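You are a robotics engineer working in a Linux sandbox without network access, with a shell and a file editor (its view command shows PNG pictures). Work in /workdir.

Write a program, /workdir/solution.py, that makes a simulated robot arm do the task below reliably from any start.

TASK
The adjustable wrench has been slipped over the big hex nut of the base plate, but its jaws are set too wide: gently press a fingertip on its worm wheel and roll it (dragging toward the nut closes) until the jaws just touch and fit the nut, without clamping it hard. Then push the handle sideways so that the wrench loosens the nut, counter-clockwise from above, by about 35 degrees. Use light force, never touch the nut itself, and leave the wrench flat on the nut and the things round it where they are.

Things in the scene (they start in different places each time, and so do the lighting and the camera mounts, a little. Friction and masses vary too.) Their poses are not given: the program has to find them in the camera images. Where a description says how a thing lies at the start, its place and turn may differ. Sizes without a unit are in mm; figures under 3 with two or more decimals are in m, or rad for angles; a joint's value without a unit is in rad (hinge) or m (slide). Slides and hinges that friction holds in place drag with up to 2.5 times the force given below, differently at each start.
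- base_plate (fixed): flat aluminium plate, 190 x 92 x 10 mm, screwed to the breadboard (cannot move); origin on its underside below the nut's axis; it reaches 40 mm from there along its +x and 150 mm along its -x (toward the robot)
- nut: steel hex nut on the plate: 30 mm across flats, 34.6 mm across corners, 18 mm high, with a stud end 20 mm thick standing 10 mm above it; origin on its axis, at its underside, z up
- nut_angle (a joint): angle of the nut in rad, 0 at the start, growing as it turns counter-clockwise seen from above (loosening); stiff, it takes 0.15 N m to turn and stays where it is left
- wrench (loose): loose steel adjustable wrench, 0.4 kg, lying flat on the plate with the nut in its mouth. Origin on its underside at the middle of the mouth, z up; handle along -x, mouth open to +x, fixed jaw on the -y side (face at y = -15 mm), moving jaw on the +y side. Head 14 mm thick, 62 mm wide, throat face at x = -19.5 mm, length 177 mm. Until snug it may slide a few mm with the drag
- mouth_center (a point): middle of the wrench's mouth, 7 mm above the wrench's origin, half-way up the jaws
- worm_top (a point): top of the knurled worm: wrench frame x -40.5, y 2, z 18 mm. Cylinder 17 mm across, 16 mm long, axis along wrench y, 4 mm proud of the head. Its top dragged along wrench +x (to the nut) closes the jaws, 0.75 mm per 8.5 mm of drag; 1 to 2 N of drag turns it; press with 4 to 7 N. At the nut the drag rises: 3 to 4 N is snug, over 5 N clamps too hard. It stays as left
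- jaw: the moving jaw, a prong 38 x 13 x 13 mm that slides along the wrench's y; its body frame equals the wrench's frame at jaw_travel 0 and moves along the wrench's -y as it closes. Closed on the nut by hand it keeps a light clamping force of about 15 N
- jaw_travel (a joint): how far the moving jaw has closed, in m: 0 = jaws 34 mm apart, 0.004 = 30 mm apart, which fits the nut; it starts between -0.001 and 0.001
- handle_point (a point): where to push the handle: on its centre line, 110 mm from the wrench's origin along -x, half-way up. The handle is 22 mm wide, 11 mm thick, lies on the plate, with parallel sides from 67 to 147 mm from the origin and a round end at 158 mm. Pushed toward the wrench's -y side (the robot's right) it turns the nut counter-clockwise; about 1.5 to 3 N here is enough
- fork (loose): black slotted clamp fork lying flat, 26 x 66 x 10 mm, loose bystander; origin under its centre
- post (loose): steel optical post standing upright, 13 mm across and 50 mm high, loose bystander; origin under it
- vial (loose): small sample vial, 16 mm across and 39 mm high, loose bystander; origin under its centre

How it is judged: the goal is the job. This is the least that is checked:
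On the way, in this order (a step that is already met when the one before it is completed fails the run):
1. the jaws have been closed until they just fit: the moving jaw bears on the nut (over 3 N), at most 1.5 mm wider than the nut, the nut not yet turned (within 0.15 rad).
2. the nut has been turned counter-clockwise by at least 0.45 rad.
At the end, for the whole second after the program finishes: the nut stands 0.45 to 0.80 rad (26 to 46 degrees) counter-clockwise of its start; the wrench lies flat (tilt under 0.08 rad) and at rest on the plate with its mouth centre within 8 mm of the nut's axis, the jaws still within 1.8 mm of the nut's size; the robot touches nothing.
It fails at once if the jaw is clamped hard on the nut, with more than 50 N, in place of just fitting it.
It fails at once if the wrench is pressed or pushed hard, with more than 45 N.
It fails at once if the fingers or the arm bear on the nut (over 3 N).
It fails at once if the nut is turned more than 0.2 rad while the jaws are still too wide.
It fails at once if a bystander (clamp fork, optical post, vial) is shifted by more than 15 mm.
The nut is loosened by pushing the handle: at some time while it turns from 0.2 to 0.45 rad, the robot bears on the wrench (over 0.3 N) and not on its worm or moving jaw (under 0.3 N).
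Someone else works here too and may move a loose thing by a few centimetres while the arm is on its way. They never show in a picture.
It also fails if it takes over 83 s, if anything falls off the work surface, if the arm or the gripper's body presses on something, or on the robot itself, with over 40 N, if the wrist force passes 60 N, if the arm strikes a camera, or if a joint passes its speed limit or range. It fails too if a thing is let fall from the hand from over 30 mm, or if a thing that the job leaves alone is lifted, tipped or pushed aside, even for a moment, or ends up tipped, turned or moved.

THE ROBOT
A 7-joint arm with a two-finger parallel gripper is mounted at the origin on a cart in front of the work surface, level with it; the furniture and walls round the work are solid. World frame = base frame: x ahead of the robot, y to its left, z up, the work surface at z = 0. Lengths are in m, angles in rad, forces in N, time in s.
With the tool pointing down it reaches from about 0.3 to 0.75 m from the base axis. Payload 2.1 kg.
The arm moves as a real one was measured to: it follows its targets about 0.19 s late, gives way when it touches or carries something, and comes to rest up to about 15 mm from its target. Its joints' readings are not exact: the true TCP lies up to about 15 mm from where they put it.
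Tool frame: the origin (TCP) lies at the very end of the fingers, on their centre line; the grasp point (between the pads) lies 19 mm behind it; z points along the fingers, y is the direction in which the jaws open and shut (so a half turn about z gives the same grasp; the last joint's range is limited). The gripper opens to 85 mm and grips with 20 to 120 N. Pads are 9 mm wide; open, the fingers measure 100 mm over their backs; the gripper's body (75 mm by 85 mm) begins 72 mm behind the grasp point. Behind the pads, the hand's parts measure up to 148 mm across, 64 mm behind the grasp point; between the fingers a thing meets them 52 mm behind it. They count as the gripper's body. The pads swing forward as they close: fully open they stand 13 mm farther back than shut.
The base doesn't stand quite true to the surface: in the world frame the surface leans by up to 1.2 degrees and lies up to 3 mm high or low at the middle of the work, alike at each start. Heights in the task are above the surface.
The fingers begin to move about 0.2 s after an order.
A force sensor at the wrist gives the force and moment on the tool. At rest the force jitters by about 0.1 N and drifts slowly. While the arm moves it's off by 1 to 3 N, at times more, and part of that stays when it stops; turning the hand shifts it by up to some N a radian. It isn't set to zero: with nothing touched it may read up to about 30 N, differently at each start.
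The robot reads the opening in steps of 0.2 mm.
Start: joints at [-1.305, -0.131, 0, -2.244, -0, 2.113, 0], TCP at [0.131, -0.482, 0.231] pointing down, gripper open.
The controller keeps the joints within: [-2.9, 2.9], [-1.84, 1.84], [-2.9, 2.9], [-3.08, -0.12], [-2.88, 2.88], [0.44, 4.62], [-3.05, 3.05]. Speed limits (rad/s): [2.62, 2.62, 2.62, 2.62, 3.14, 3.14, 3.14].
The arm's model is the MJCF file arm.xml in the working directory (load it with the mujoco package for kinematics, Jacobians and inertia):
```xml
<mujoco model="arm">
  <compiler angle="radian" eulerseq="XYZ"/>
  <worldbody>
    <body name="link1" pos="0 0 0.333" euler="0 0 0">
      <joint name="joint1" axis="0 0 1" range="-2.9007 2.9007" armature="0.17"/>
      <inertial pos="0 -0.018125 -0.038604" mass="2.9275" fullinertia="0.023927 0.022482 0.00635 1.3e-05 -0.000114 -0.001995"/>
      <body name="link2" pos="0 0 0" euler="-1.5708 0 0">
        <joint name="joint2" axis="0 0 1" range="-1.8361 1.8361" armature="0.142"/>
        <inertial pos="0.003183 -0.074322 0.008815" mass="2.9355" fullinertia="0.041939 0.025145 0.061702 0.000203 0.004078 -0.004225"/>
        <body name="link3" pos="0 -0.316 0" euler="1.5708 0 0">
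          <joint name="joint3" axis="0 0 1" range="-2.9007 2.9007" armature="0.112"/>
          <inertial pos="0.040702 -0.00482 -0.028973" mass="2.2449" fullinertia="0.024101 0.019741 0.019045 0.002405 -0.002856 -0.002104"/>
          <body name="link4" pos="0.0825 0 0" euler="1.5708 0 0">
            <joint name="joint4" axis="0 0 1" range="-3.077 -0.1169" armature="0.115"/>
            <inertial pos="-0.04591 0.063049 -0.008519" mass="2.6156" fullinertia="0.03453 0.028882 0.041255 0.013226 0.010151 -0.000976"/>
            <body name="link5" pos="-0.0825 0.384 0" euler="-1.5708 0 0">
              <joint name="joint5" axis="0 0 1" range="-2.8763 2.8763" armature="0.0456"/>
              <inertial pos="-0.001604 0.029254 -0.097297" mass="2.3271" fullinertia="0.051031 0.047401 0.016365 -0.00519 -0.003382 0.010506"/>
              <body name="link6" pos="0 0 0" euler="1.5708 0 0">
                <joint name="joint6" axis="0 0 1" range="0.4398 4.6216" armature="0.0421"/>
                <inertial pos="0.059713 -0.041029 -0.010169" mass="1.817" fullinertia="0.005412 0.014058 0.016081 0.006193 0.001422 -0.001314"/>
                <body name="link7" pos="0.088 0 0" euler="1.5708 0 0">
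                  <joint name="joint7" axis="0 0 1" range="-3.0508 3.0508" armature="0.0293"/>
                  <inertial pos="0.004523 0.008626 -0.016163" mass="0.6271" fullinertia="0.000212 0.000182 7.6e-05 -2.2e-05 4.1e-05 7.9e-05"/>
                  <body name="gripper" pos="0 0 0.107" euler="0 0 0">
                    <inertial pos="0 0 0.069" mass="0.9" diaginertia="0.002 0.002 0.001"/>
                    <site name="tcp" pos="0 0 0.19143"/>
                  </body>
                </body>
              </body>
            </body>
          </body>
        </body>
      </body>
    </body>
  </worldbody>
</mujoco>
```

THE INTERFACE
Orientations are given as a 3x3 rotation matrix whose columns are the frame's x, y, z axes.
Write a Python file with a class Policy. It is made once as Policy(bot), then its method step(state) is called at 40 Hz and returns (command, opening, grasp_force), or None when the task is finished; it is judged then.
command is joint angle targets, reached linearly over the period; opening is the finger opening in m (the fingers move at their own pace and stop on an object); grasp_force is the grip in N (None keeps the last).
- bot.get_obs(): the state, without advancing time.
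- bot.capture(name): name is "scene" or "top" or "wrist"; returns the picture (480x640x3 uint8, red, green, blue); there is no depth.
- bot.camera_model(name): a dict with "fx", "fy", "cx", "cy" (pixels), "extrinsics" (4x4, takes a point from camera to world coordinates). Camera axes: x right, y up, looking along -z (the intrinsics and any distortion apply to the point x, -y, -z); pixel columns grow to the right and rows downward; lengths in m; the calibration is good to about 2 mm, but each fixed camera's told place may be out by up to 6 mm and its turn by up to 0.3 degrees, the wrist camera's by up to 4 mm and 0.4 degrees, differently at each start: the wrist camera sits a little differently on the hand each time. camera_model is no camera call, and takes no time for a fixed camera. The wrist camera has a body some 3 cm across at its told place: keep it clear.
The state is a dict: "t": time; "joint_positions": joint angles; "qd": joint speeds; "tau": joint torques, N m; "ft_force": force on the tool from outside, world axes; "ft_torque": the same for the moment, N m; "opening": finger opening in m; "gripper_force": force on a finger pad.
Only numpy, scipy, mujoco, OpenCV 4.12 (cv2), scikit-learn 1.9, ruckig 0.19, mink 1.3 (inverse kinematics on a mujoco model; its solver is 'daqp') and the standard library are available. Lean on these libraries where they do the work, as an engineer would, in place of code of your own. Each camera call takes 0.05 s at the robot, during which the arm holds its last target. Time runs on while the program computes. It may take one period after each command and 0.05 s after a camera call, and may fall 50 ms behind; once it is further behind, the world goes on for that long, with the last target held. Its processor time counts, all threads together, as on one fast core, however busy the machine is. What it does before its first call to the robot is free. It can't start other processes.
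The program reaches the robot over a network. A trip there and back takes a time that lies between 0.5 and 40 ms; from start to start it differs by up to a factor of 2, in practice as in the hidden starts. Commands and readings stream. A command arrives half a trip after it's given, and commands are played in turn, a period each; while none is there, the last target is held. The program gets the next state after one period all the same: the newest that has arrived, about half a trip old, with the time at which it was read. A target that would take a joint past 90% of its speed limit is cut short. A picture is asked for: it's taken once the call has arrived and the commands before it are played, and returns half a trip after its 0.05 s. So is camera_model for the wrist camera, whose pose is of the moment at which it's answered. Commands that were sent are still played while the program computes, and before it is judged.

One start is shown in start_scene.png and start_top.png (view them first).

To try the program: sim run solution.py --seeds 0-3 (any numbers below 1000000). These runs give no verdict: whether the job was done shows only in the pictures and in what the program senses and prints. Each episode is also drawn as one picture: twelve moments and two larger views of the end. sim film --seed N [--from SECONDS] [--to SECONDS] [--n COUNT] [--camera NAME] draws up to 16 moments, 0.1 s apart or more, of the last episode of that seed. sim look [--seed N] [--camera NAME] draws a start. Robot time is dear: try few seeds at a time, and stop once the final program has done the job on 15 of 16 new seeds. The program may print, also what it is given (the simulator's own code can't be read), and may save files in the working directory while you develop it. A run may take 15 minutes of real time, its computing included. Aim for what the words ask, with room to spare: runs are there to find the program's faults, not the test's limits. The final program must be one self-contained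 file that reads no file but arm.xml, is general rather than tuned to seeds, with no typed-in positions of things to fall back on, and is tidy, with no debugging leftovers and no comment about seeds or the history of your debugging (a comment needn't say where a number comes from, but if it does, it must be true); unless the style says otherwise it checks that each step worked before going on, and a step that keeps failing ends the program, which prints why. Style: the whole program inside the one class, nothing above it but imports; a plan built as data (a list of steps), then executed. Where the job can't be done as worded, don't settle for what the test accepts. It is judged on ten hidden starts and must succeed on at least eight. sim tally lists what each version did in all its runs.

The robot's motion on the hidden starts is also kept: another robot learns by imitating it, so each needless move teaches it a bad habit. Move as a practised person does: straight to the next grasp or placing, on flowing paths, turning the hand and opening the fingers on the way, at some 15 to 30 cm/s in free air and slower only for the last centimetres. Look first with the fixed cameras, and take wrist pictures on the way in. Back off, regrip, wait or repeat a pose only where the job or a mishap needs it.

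View /workdir/start_scene.png

View /workdir/start_top.png

```bash
cd /workdir; ls -la; sim --help; sim run --help; sim look --help; sim film --help; nproc; python -V; pip list 2>/dev/null
```

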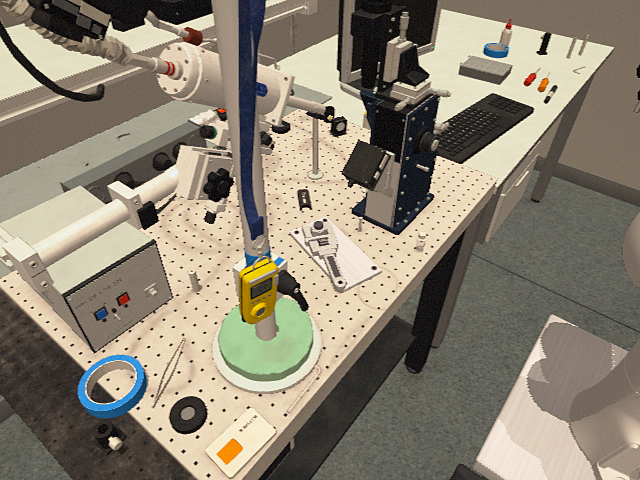

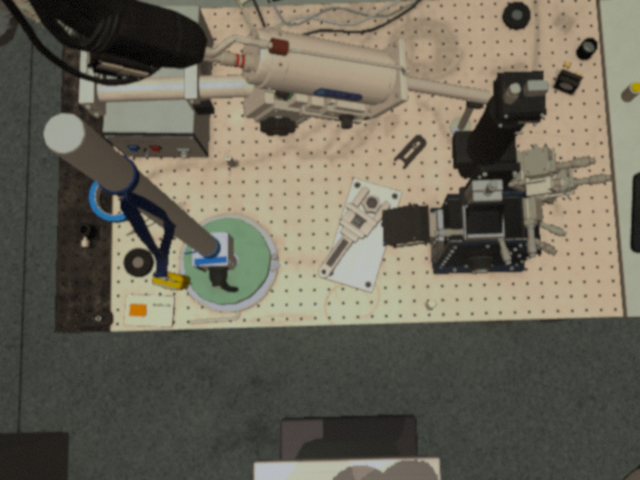

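```text
total 1036
drwxr-xr-x  3 agent agent   4096 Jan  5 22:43 .
drwxr-xr-x 23 root  root    4096 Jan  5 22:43 ..
-rw-r--r--  1 agent agent   2519 Jan  1  1970 arm.xml
drwxr-xr-x  2 agent agent   4096 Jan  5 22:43 pics
-rw-r--r--  1 agent agent 607534 Jan  1  1970 start_scene.png
-rw-r--r--  1 agent agent 433571 Jan  1  1970 start_top.png
usage: sim [-h] {run,look,film,tally} ...

positional arguments:
  {run,look,film,tally}

options:
  -h, --help            show this help message and exit
usage: sim run [-h] [--seeds SEEDS] [--film] program

positional arguments:
  program

options:
  -h, --help     show this help message and exit
  --seeds SEEDS
  --film
usage: sim look [-h] [--seed SEED] [--camera CAMERA]

options:
  -h, --help       show this help message and exit
  --seed SEED
  --camera CAMERA
usage: sim film [-h] [--seed SEED] [--from START] [--to STOP] [--n N]
                [--camera CAMERA]

options:
  -h, --help       show this help message and exit
  --seed SEED
  --from START
  --to STOP
  --n N
  --camera CAMERA
4
Python 3.13.15
```

```bash
cd /workdir; ls pics; for s in 0 1 2 3 4 5; do sim look --seed $s --camera top; done; sim look --seed 0 --camera wrist; sim look --seed 1; sim tally; ls pics
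```

```text
picture: /workdir/pics/look_1.png
picture: /workdir/pics/look_2.png
picture: /workdir/pics/look_3.png
picture: /workdir/pics/look_4.png
picture: /workdir/pics/look_5.png
picture: /workdir/pics/look_6.png
picture: /workdir/pics/look_7.png
picture: /workdir/pics/look_8.png
no runs yet
look_1.png
look_2.png
look_3.png
look_4.png
look_5.png
look_6.png
look_7.png
look_8.png
```

```bash
cd /workdir; mkdir -p dev; python -c "
import cv2,numpy as np
ims=[cv2.imread(f'pics/look_{i}.png') for i in range(1,7)]
print(ims[0].shape)
c=[cv2.resize(i[110:340,230:530],None,fx=2,fy=2,interpolation=cv2.INTER_CUBIC) for i in ims]
cv2.imwrite('dev/m.png',np.vstack([np.hstack(c[:3]),np.hstack(c[3:])]))
"
cat > dev/cap.py <<'E'
import numpy as np, pickle, os, time
class Policy:
    def __init__(s,bot): s.bot=bot
    def step(s,st):
        d={n:(s.bot.capture(n),s.bot.camera_model(n)) for n in ('scene','top','wrist')}
        d['st']=st
        k=len([f for f in os.listdir('.') if f.startswith('cap_')])
        pickle.dump(d,open(f'cap_{time.time():.3f}.pkl','wb'))
        np.set_printoptions(precision=4,suppress=True)
        for n in ('scene','top','wrist'): print(n,d[n][1])
        print(st)
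        return None
E
sim run dev/cap.py --seeds 0; ls
```

View /workdir/dev/m.png

View /workdir/pics/look_7.png

```text
(480, 640, 3)
seed 0: ran (1.52 s)
  peaks (forces smoothed over 0.04 s; joint_speed as a share of its limit): {'wrist_N': 0.05, 'joint_speed': 0.0}
  printed:
    scene {'fx': 465.46176163766455, 'fy': 465.46176163766455, 'cx': 318.02017807484555, 'cy': 235.4648174417054, 'extrinsics': array([[-0.8163,  0.3829, -0.4325,  0.1611],
           [-0.5767, -0.5822,  0.573 ,  0.4708],
           [-0.0324,  0.7172,  0.6961,  0.6297],
           [ 0.    ,  0.    ,  0.    ,  1.    ]])}
    top {'fx': 770.1026473938433, 'fy': 770.1026473938433, 'cx': 332.3485850054, 'cy': 236.99292435635203, 'extrinsics': array([[ 0.0025,  0.9798, -0.2002,  0.2911],
           [-1.    ,  0.0036,  0.0048,  0.0299],
           [ 0.0054,  0.2002,  0.9797,  1.3402],
           [ 0.    ,  0.    ,  0.    ,  1.    ]])}
    wrist {'fx': 340.5402907933776, 'fy': 340.5402907933776, 'cx': 320.4963742971923, 'cy': 236.49586779123024, 'extrinsics': array([[ 0.9651, -0.2525, -0.0697,  0.1121],
           [ 0.262 ,  0.9304,  0.2564, -0.4108],
           [ 0.0002, -0.2657,  0.9641,  0.4032],
           [ 0.    ,  0.    ,  0.    ,  1.    ]])}
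    {'t': 0.0, 'joint_positions': array([-1.305 , -0.1321,  0.0001, -2.2434, -0.    ,  2.1125,  0.    ]), 'qd': array([-0.0019, -0.0007, -0.0018,  0.0001,  0.0007,  0.003 , -0.0009]), 'tau': array([ -0.5271, -26.6126,  -0.6091,  22.8741,   0.6649,   2.3343,
             0.0081]), 'ft_force': array([ 2.6391,  5.0412, -8.442 ]), 'ft_torque': array([ 0.1673, -0.0064,  0.047 ]), 'gripper_force': 0.0, 'opening': 0.085428}
1 run
arm.xml
cap_1799214493.426.pkl
dev
pics
start_scene.png
start_top.png
```

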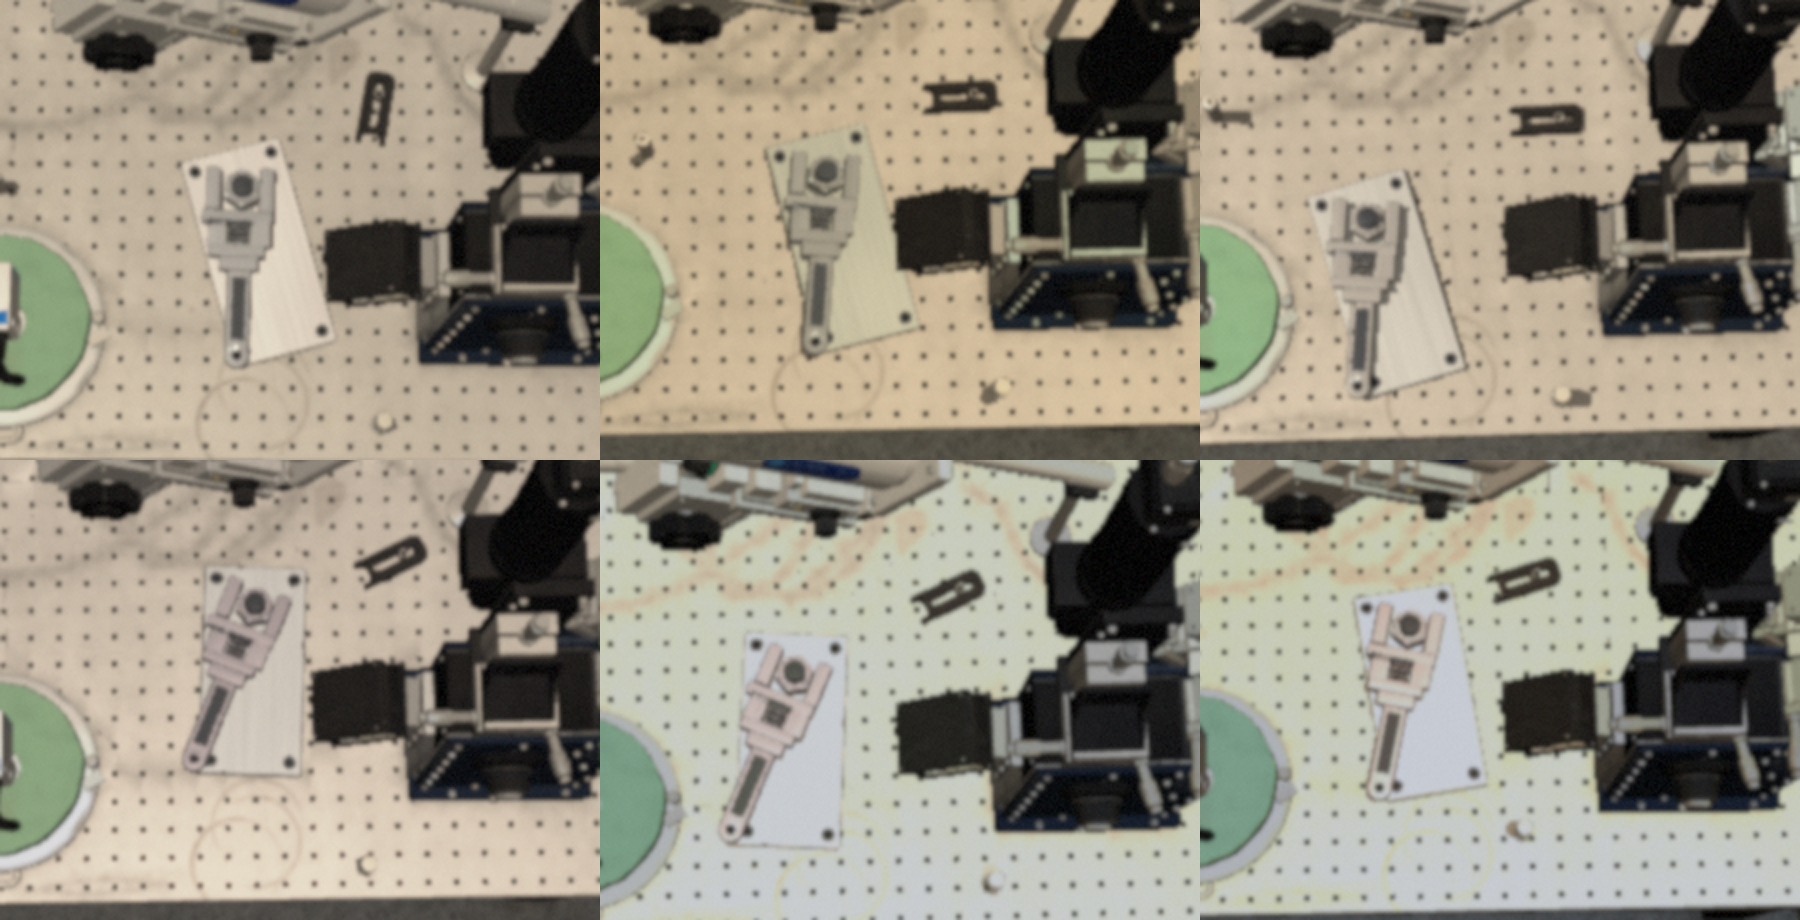

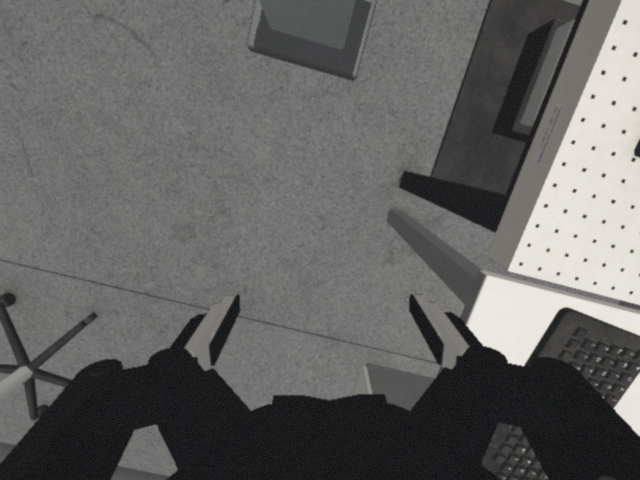

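```bash
cd /workdir; mv cap_*.pkl dev/cap0.pkl; cat > dev/u.py <<'E'
import numpy as np, cv2, pickle, mujoco
np.set_printoptions(precision=4,suppress=True,linewidth=160)
def ray(c,u,v):
    E=c['extrinsics']; d=E[:3,:3]@np.array([(u-c['cx'])/c['fx'],-(v-c['cy'])/c['fy'],-1]); return E[:3,3],d/np.linalg.norm(d)
def onz(c,u,v,z):
    o,d=ray(c,u,v); return o+d*(z-o[2])/d[2]
def proj(c,P):
    E=c['extrinsics']; p=(np.atleast_2d(P)-E[:3,3])@E[:3,:3]; return np.c_[c['cx']+c['fx']*p[:,0]/-p[:,2],c['cy']-c['fy']*p[:,1]/-p[:,2]]
def tri(*rs):
    A=sum(np.eye(3)-np.outer(d,d) for o,d in rs); b=sum((np.eye(3)-np.outer(d,d))@o for o,d in rs); p=np.linalg.solve(A,b)
    return p,max(np.linalg.norm(np.cross(p-o,d)) for o,d in rs)
def crop(im,x0,y0,x1,y1,k,step=20):
    c=cv2.resize(np.ascontiguousarray(im[y0:y1,x0:x1,::-1]),None,fx=k,fy=k,interpolation=cv2.INTER_CUBIC)
    c=(255*(c/255.)**0.6).astype(np.uint8)
    for x in range(x0,x1,step): cv2.line(c,(int((x-x0+.5)*k),0),(int((x-x0+.5)*k),8),(0,0,255)); cv2.putText(c,str(x),(int((x-x0)*k),20),0,.4,(0,0,255))
    for y in range(y0,y1,step): cv2.line(c,(0,int((y-y0+.5)*k)),(8,int((y-y0+.5)*k)),(0,0,255)); cv2.putText(c,str(y),(10,int((y-y0)*k)+5),0,.4,(0,0,255))
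    return c
m=mujoco.MjModel.from_xml_path('/workdir/arm.xml'); dd=mujoco.MjData(m)
def fk(q):
    dd.qpos[:]=q; mujoco.mj_kinematics(m,dd); T=np.eye(4); T[:3,:3]=dd.site_xmat[0].reshape(3,3); T[:3,3]=dd.site_xpos[0]; return T
E
cd dev; python -c "
from u import *
d=pickle.load(open('cap0.pkl','rb'))
T=fk(d['st']['joint_positions']);print(T);print(np.linalg.inv(T)@d['wrist'][1]['extrinsics'])
cv2.imwrite('m.png',np.hstack([crop(d['scene'][0],260,0,480,300,3.5),crop(d['top'][0],320,40,620,340,3.5)]))
"
```

View /workdir/dev/m.png

```text
[[ 0.2627 -0.9649  0.0003  0.1315]
 [-0.9649 -0.2627 -0.0012 -0.4827]
 [ 0.0012  0.     -1.      0.2319]
 [ 0.      0.      0.      1.    ]]
[[ 0.0008 -0.9644 -0.2645 -0.0742]
 [-1.     -0.0008 -0.0001 -0.0002]
 [-0.0002  0.2645 -0.9644 -0.1713]
 [ 0.      0.      0.      1.    ]]
```

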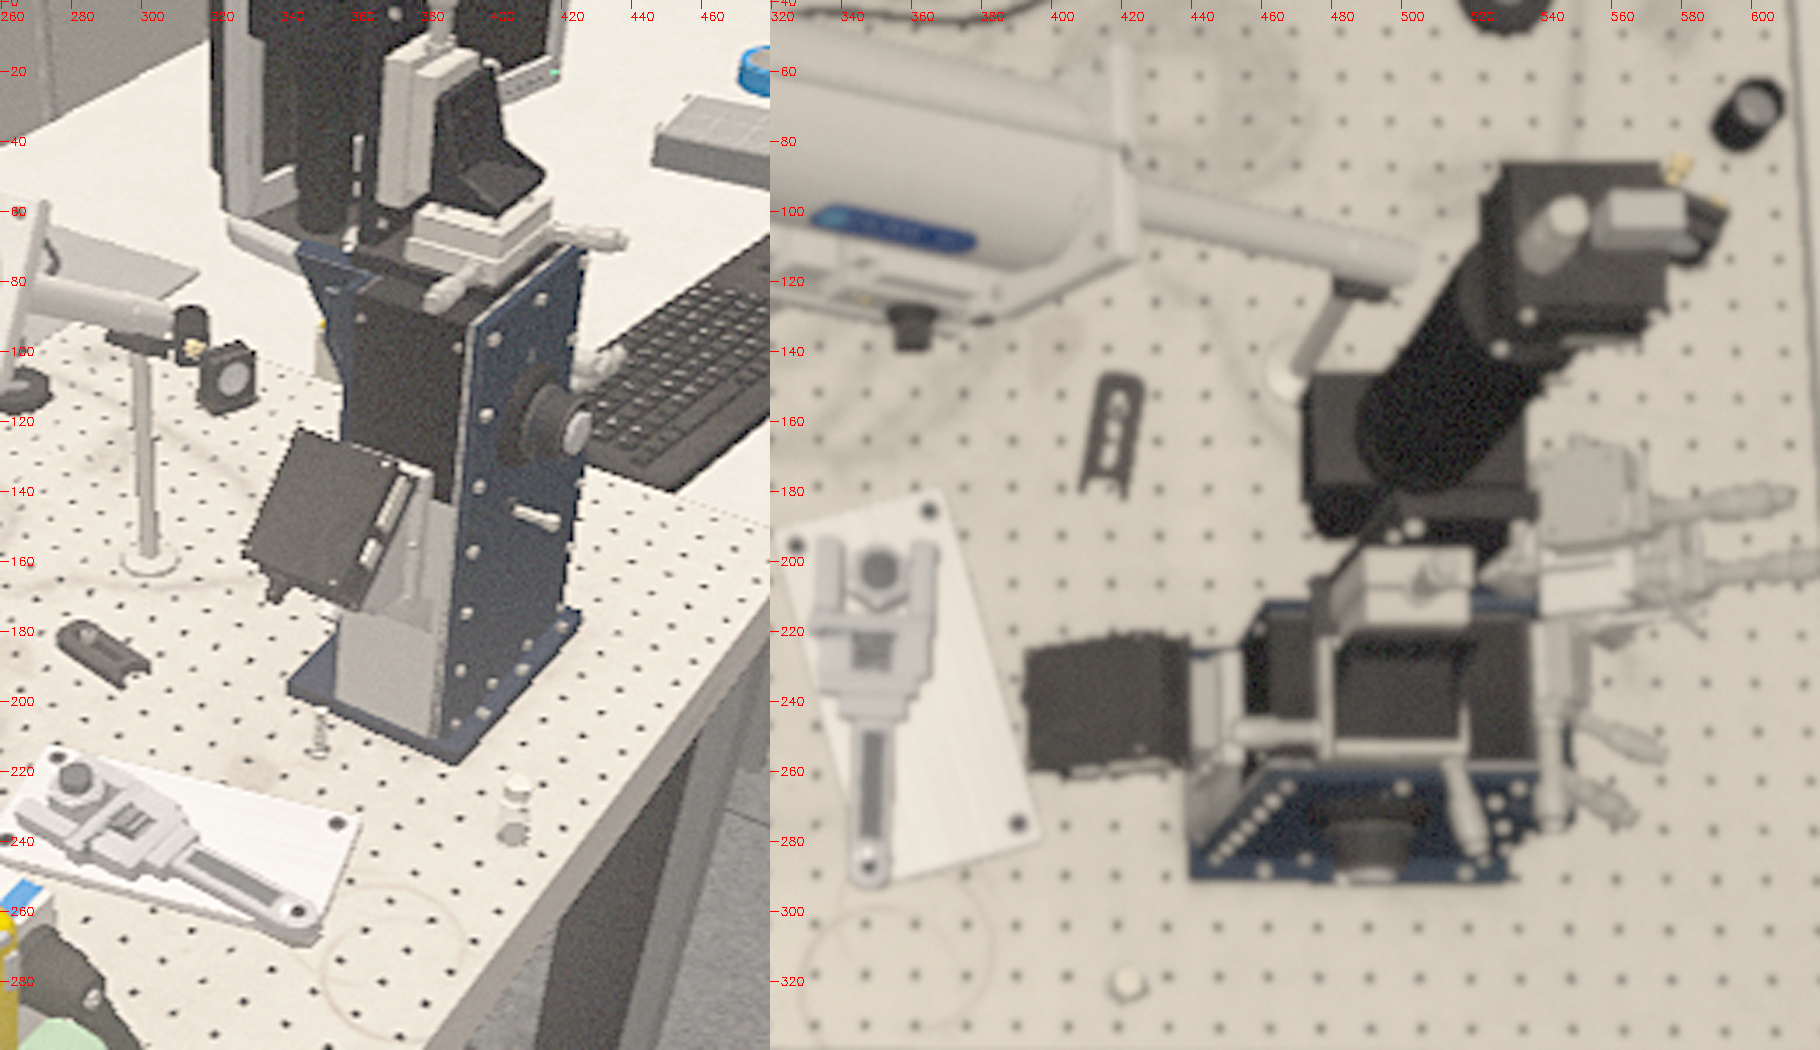

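```bash
cd /workdir/dev; python -c "
from u import *
d=pickle.load(open('cap0.pkl','rb'));S=d['scene'][1];T=d['top'][1]
s=lambda x,y:ray(S,260+x/3.5-.5,y/3.5-.5); t=lambda x,y:ray(T,320+(x-770)/3.5-.5,40+y/3.5-.5)
for n,a,b in [('blk low far',(243,553),(1027,652)),('blk low near',(350,607),(1030,772)),('blk up far',(298,430),(1185,637)),('blk up near',(400,465),(1188,765)),('base near',(455,762),(1190,880)),('top near left',(472,325),(1268,770)),('top near right',(585,250),(1535,768)),('stud',(74,775),(880,568)),('screw',(57,757),(930,511)),('screw',(337,823),(1018,823)),('hole',(298,911),(869,867)),('vial',(517,785),(1128,981)),('knob',(577,432),(1367,878)),('mic',(432,300),(1240,732)),('mic2',(625,240),(1475,850)),('worm',(130,822),(872,650)),('topblock',(440,75),(1368,622))]:
  print(n,*tri(s(*a),t(*b)))
for u,v in [(326,195.5),(230,265),(320,330)]: print(onz(T,u,v,0.01))
cv2.imwrite('m.png',np.hstack([crop(d['scene'][0],0,0,440,480,2,40),crop(d['top'][0],0,0,480,480,2,40)]))
"
```

View /workdir/dev/m.png

```text
blk low far [ 0.5446 -0.0718  0.1712] 0.0038877567752627815
blk low near [ 0.489  -0.0747  0.16  ] 0.007541565057057517
blk up far [ 0.5482 -0.135   0.2054] 0.0008757600395306573
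blk up near [ 0.4914 -0.1356  0.2041] 0.00024475785695486467
base near [ 0.4651 -0.1657  0.0026] 0.00392783943944722
top near left [ 0.4747 -0.1592  0.2714] 0.003341672768210936
top near right [ 0.4741 -0.2698  0.264 ] 0.006487616657604797
stud [ 0.6173 -0.0109  0.0345] 0.003975605467009761
screw [ 0.6536 -0.0373  0.0103] 0.003972010518602883
screw [ 0.4921 -0.0801  0.0092] 0.004609832362895227
hole [ 0.4687 -0.0053  0.0196] 0.004209092798290339
vial [ 0.4109 -0.129   0.0406] 0.003986392484431405
knob [ 0.4395 -0.2125  0.2006] 0.004359414558336579
mic [ 0.4882 -0.1457  0.2856] 0.0026277041434352062
mic2 [ 0.4389 -0.2365  0.29  ] 0.004210852063733845
worm [ 0.5776 -0.0072  0.0231] 0.004328573601558462
topblock [ 0.5126 -0.1814  0.3683] 0.004392591139480892
[0.6384 0.0349 0.01  ]
[0.5123 0.2022 0.01  ]
[0.3995 0.0442 0.01  ]
```

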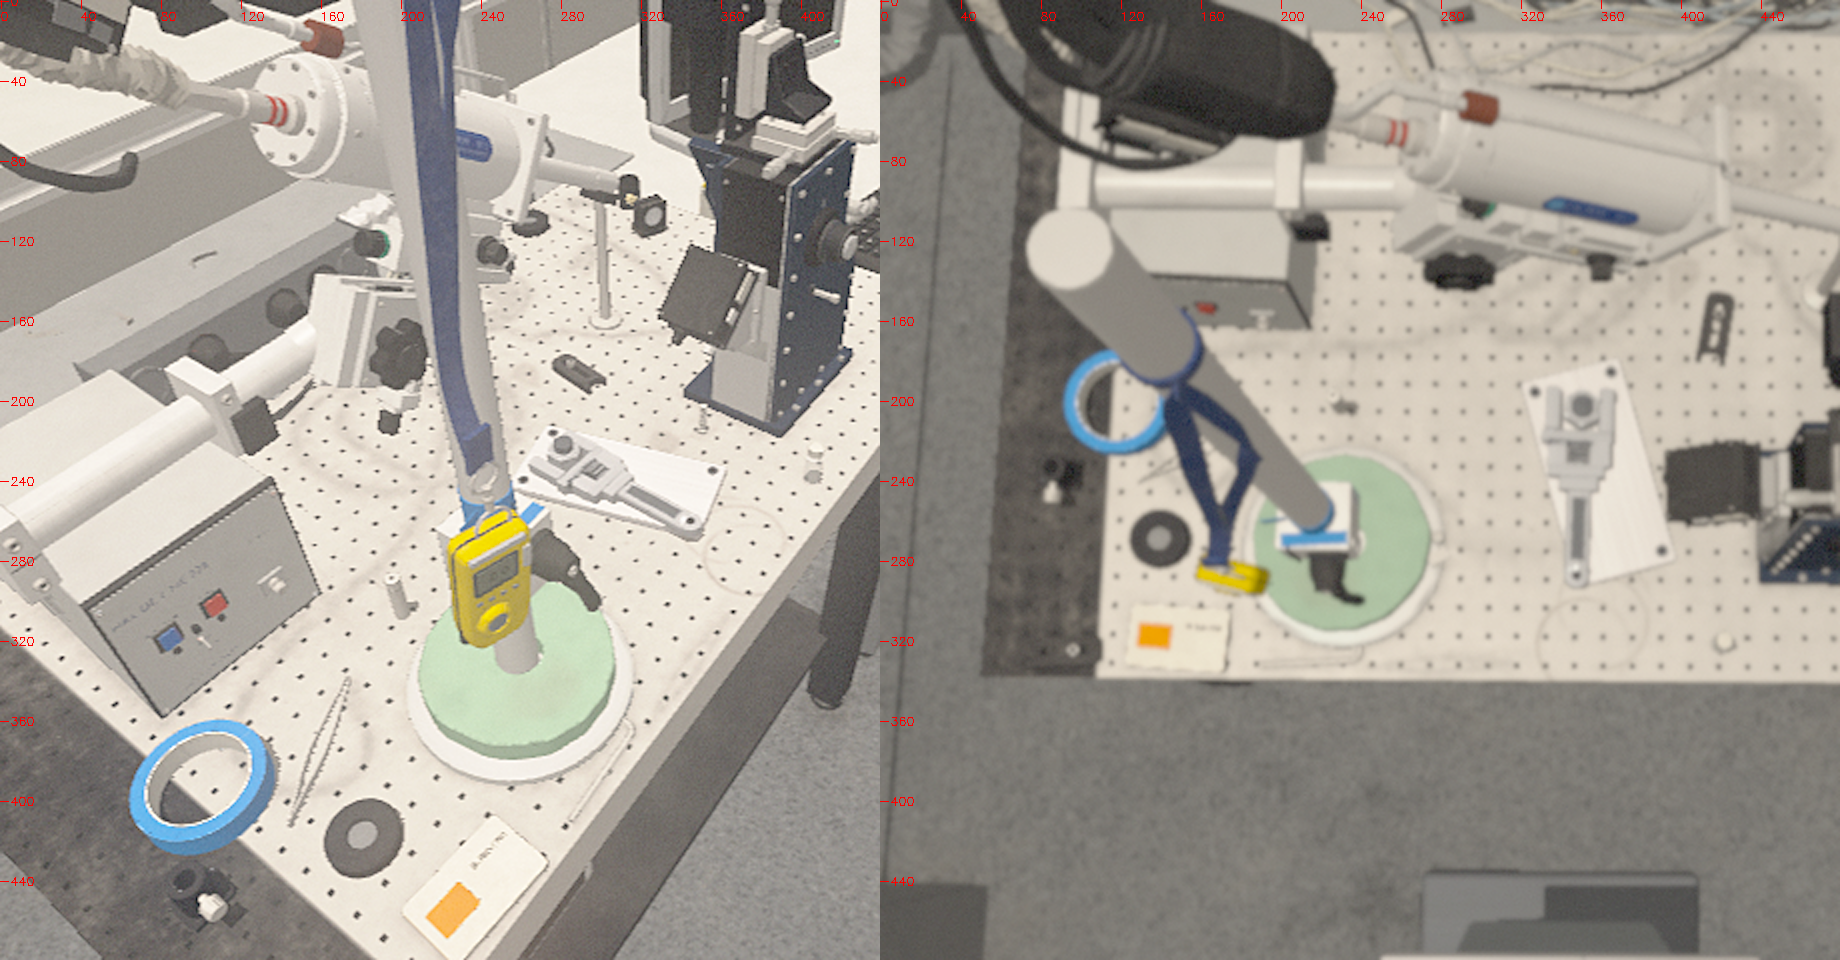

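```bash
cd /workdir/dev; python -c "
from u import *
d=pickle.load(open('cap0.pkl','rb'));S=d['scene'][1];T=d['top'][1]
s=lambda x,y:ray(S,x/2-.5,y/2-.5); t=lambda x,y:ray(T,(x-880)/2-.5,y/2-.5)
for n,a,b in [('knob',(398,355),(1458,275)),('knob2',(495,252),(1600,272)),('label',(488,152),(1636,218)),('clamp',(545,510),(1346,537)),('lever',(596,606),(1362,600)),('polebase',(517,660),(1345,540)),('corner',(510,218),(1725,228)),('post',(392,578),(1336,394))]:
  print(n,*tri(s(*a),t(*b)))
"
cat > ex1.py <<'E'
import numpy as np, pickle, mujoco, mink
from scipy.spatial.transform import Rotation as Ro
from scipy.interpolate import CubicSpline
class Policy:
    def __init__(s,bot):
        s.bot=bot; s.m=mujoco.MjModel.from_xml_path('arm.xml'); s.c=mink.Configuration(s.m)
        s.ft=mink.FrameTask('tcp','site',1.,.5); s.pt=mink.PostureTask(s.m,[0,0,.02,0,0,0,0]); s.pt.set_target(np.zeros(7))
        s.g=s.run(); s.log=[]; s.pics=[]
    def ik(s,p,R):
        s.ft.set_target(mink.SE3.from_rotation_and_translation(mink.SO3.from_matrix(R),p))
        for _ in range(3): s.c.integrate_inplace(mink.solve_ik(s.c,[s.ft,s.pt],1.,'daqp',1e-6),1.)
        return s.c.q.copy()
    def R(s,yaw,lean): return Ro.from_euler('ZX',[yaw,-lean]).as_matrix()@np.array([[0,-1,0],[-1,0,0],[0,0,-1.]])
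    def mv(s,pts,T):
        pts=np.array([s.x]+pts); u=np.r_[0,np.cumsum(np.linalg.norm(np.diff(pts[:,:3],axis=0),axis=1)+1e-4)]; sp=CubicSpline(u/u[-1],pts,bc_type='natural'); n=int(T*40)
        for i in range(1,n+1):
            a=i/n; s.x=sp(3*a*a-2*a**3); yield s.ik(s.x[:3],s.R(*s.x[3:]))
    def hold(s,T):
        for i in range(int(T*40)): yield s.c.q.copy()
    def pic(s,names=('wrist',)):
        s.pics.append({**{n:(s.bot.capture(n),s.bot.camera_model(n)) for n in names},'st':s.bot.get_obs()})
    def run(s):
        s.c.update(s.st['joint_positions']); s.x=np.array([.1315,-.4827,.2319,.266,0])
        yield from s.mv([[.29,-.25,.23,.2,0],[.38,-.02,.2,.1,0],[.53,.03,.13,0,0]],3.5)
        yield from s.hold(.8); s.pic(('wrist','scene','top'))
        for p in [[.575,.01,.075,-.03,.15],[.575,0,.058,-.03,.15],[.53,.02,.06,-.4,0],[.575,.0,.06,-.03,.15]]:
            yield from s.mv([p],1); yield from s.hold(.8); s.pic(('wrist','scene','top'))
        for d in [(-.02,0,0),(.02,0,0),(0,0,.02),(0,0,-.02),(0,.02,0),(0,-.02,0)]:
            yield from s.mv([list(s.x+np.r_[d,0,0])],1.2); yield from s.hold(.4); s.pic()
        pickle.dump((s.log,s.pics),open('ex1.pkl','wb'))
    def step(s,st):
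        s.st=st; q=next(s.g,None)
        if q is None: return None
        s.log.append((st,q)); return q,0.,20
E
cd ..; sim run dev/ex1.py --seeds 0; mv ex1.pkl dev
```

```text
knob [0.689  0.0926 0.1746] 0.0023293518182314343
knob2 [ 0.6757 -0.0189  0.2184] 0.0037193417917261357
label [ 0.6899 -0.0419  0.2944] 0.00397604932270228
clamp [0.4726 0.1717 0.1868] 0.00663972437959182
lever [0.4361 0.1689 0.1071] 0.004488659197684817
polebase [0.4996 0.1951 0.0206] 0.003581225053446286
corner [ 0.7319 -0.1132  0.1878] 0.006578287064114026
post [0.6238 0.203  0.0448] 0.003830925284351975
seed 0: ran (24.02 s, 0.05 s of it while the program computed)
  peaks (forces smoothed over 0.04 s; joint_speed as a share of its limit): {'wrist_N': 0.9, 'joint_speed': 0.34}
seed 0 drawn, picture: /workdir/pics/film_2_0.png
1 run
```

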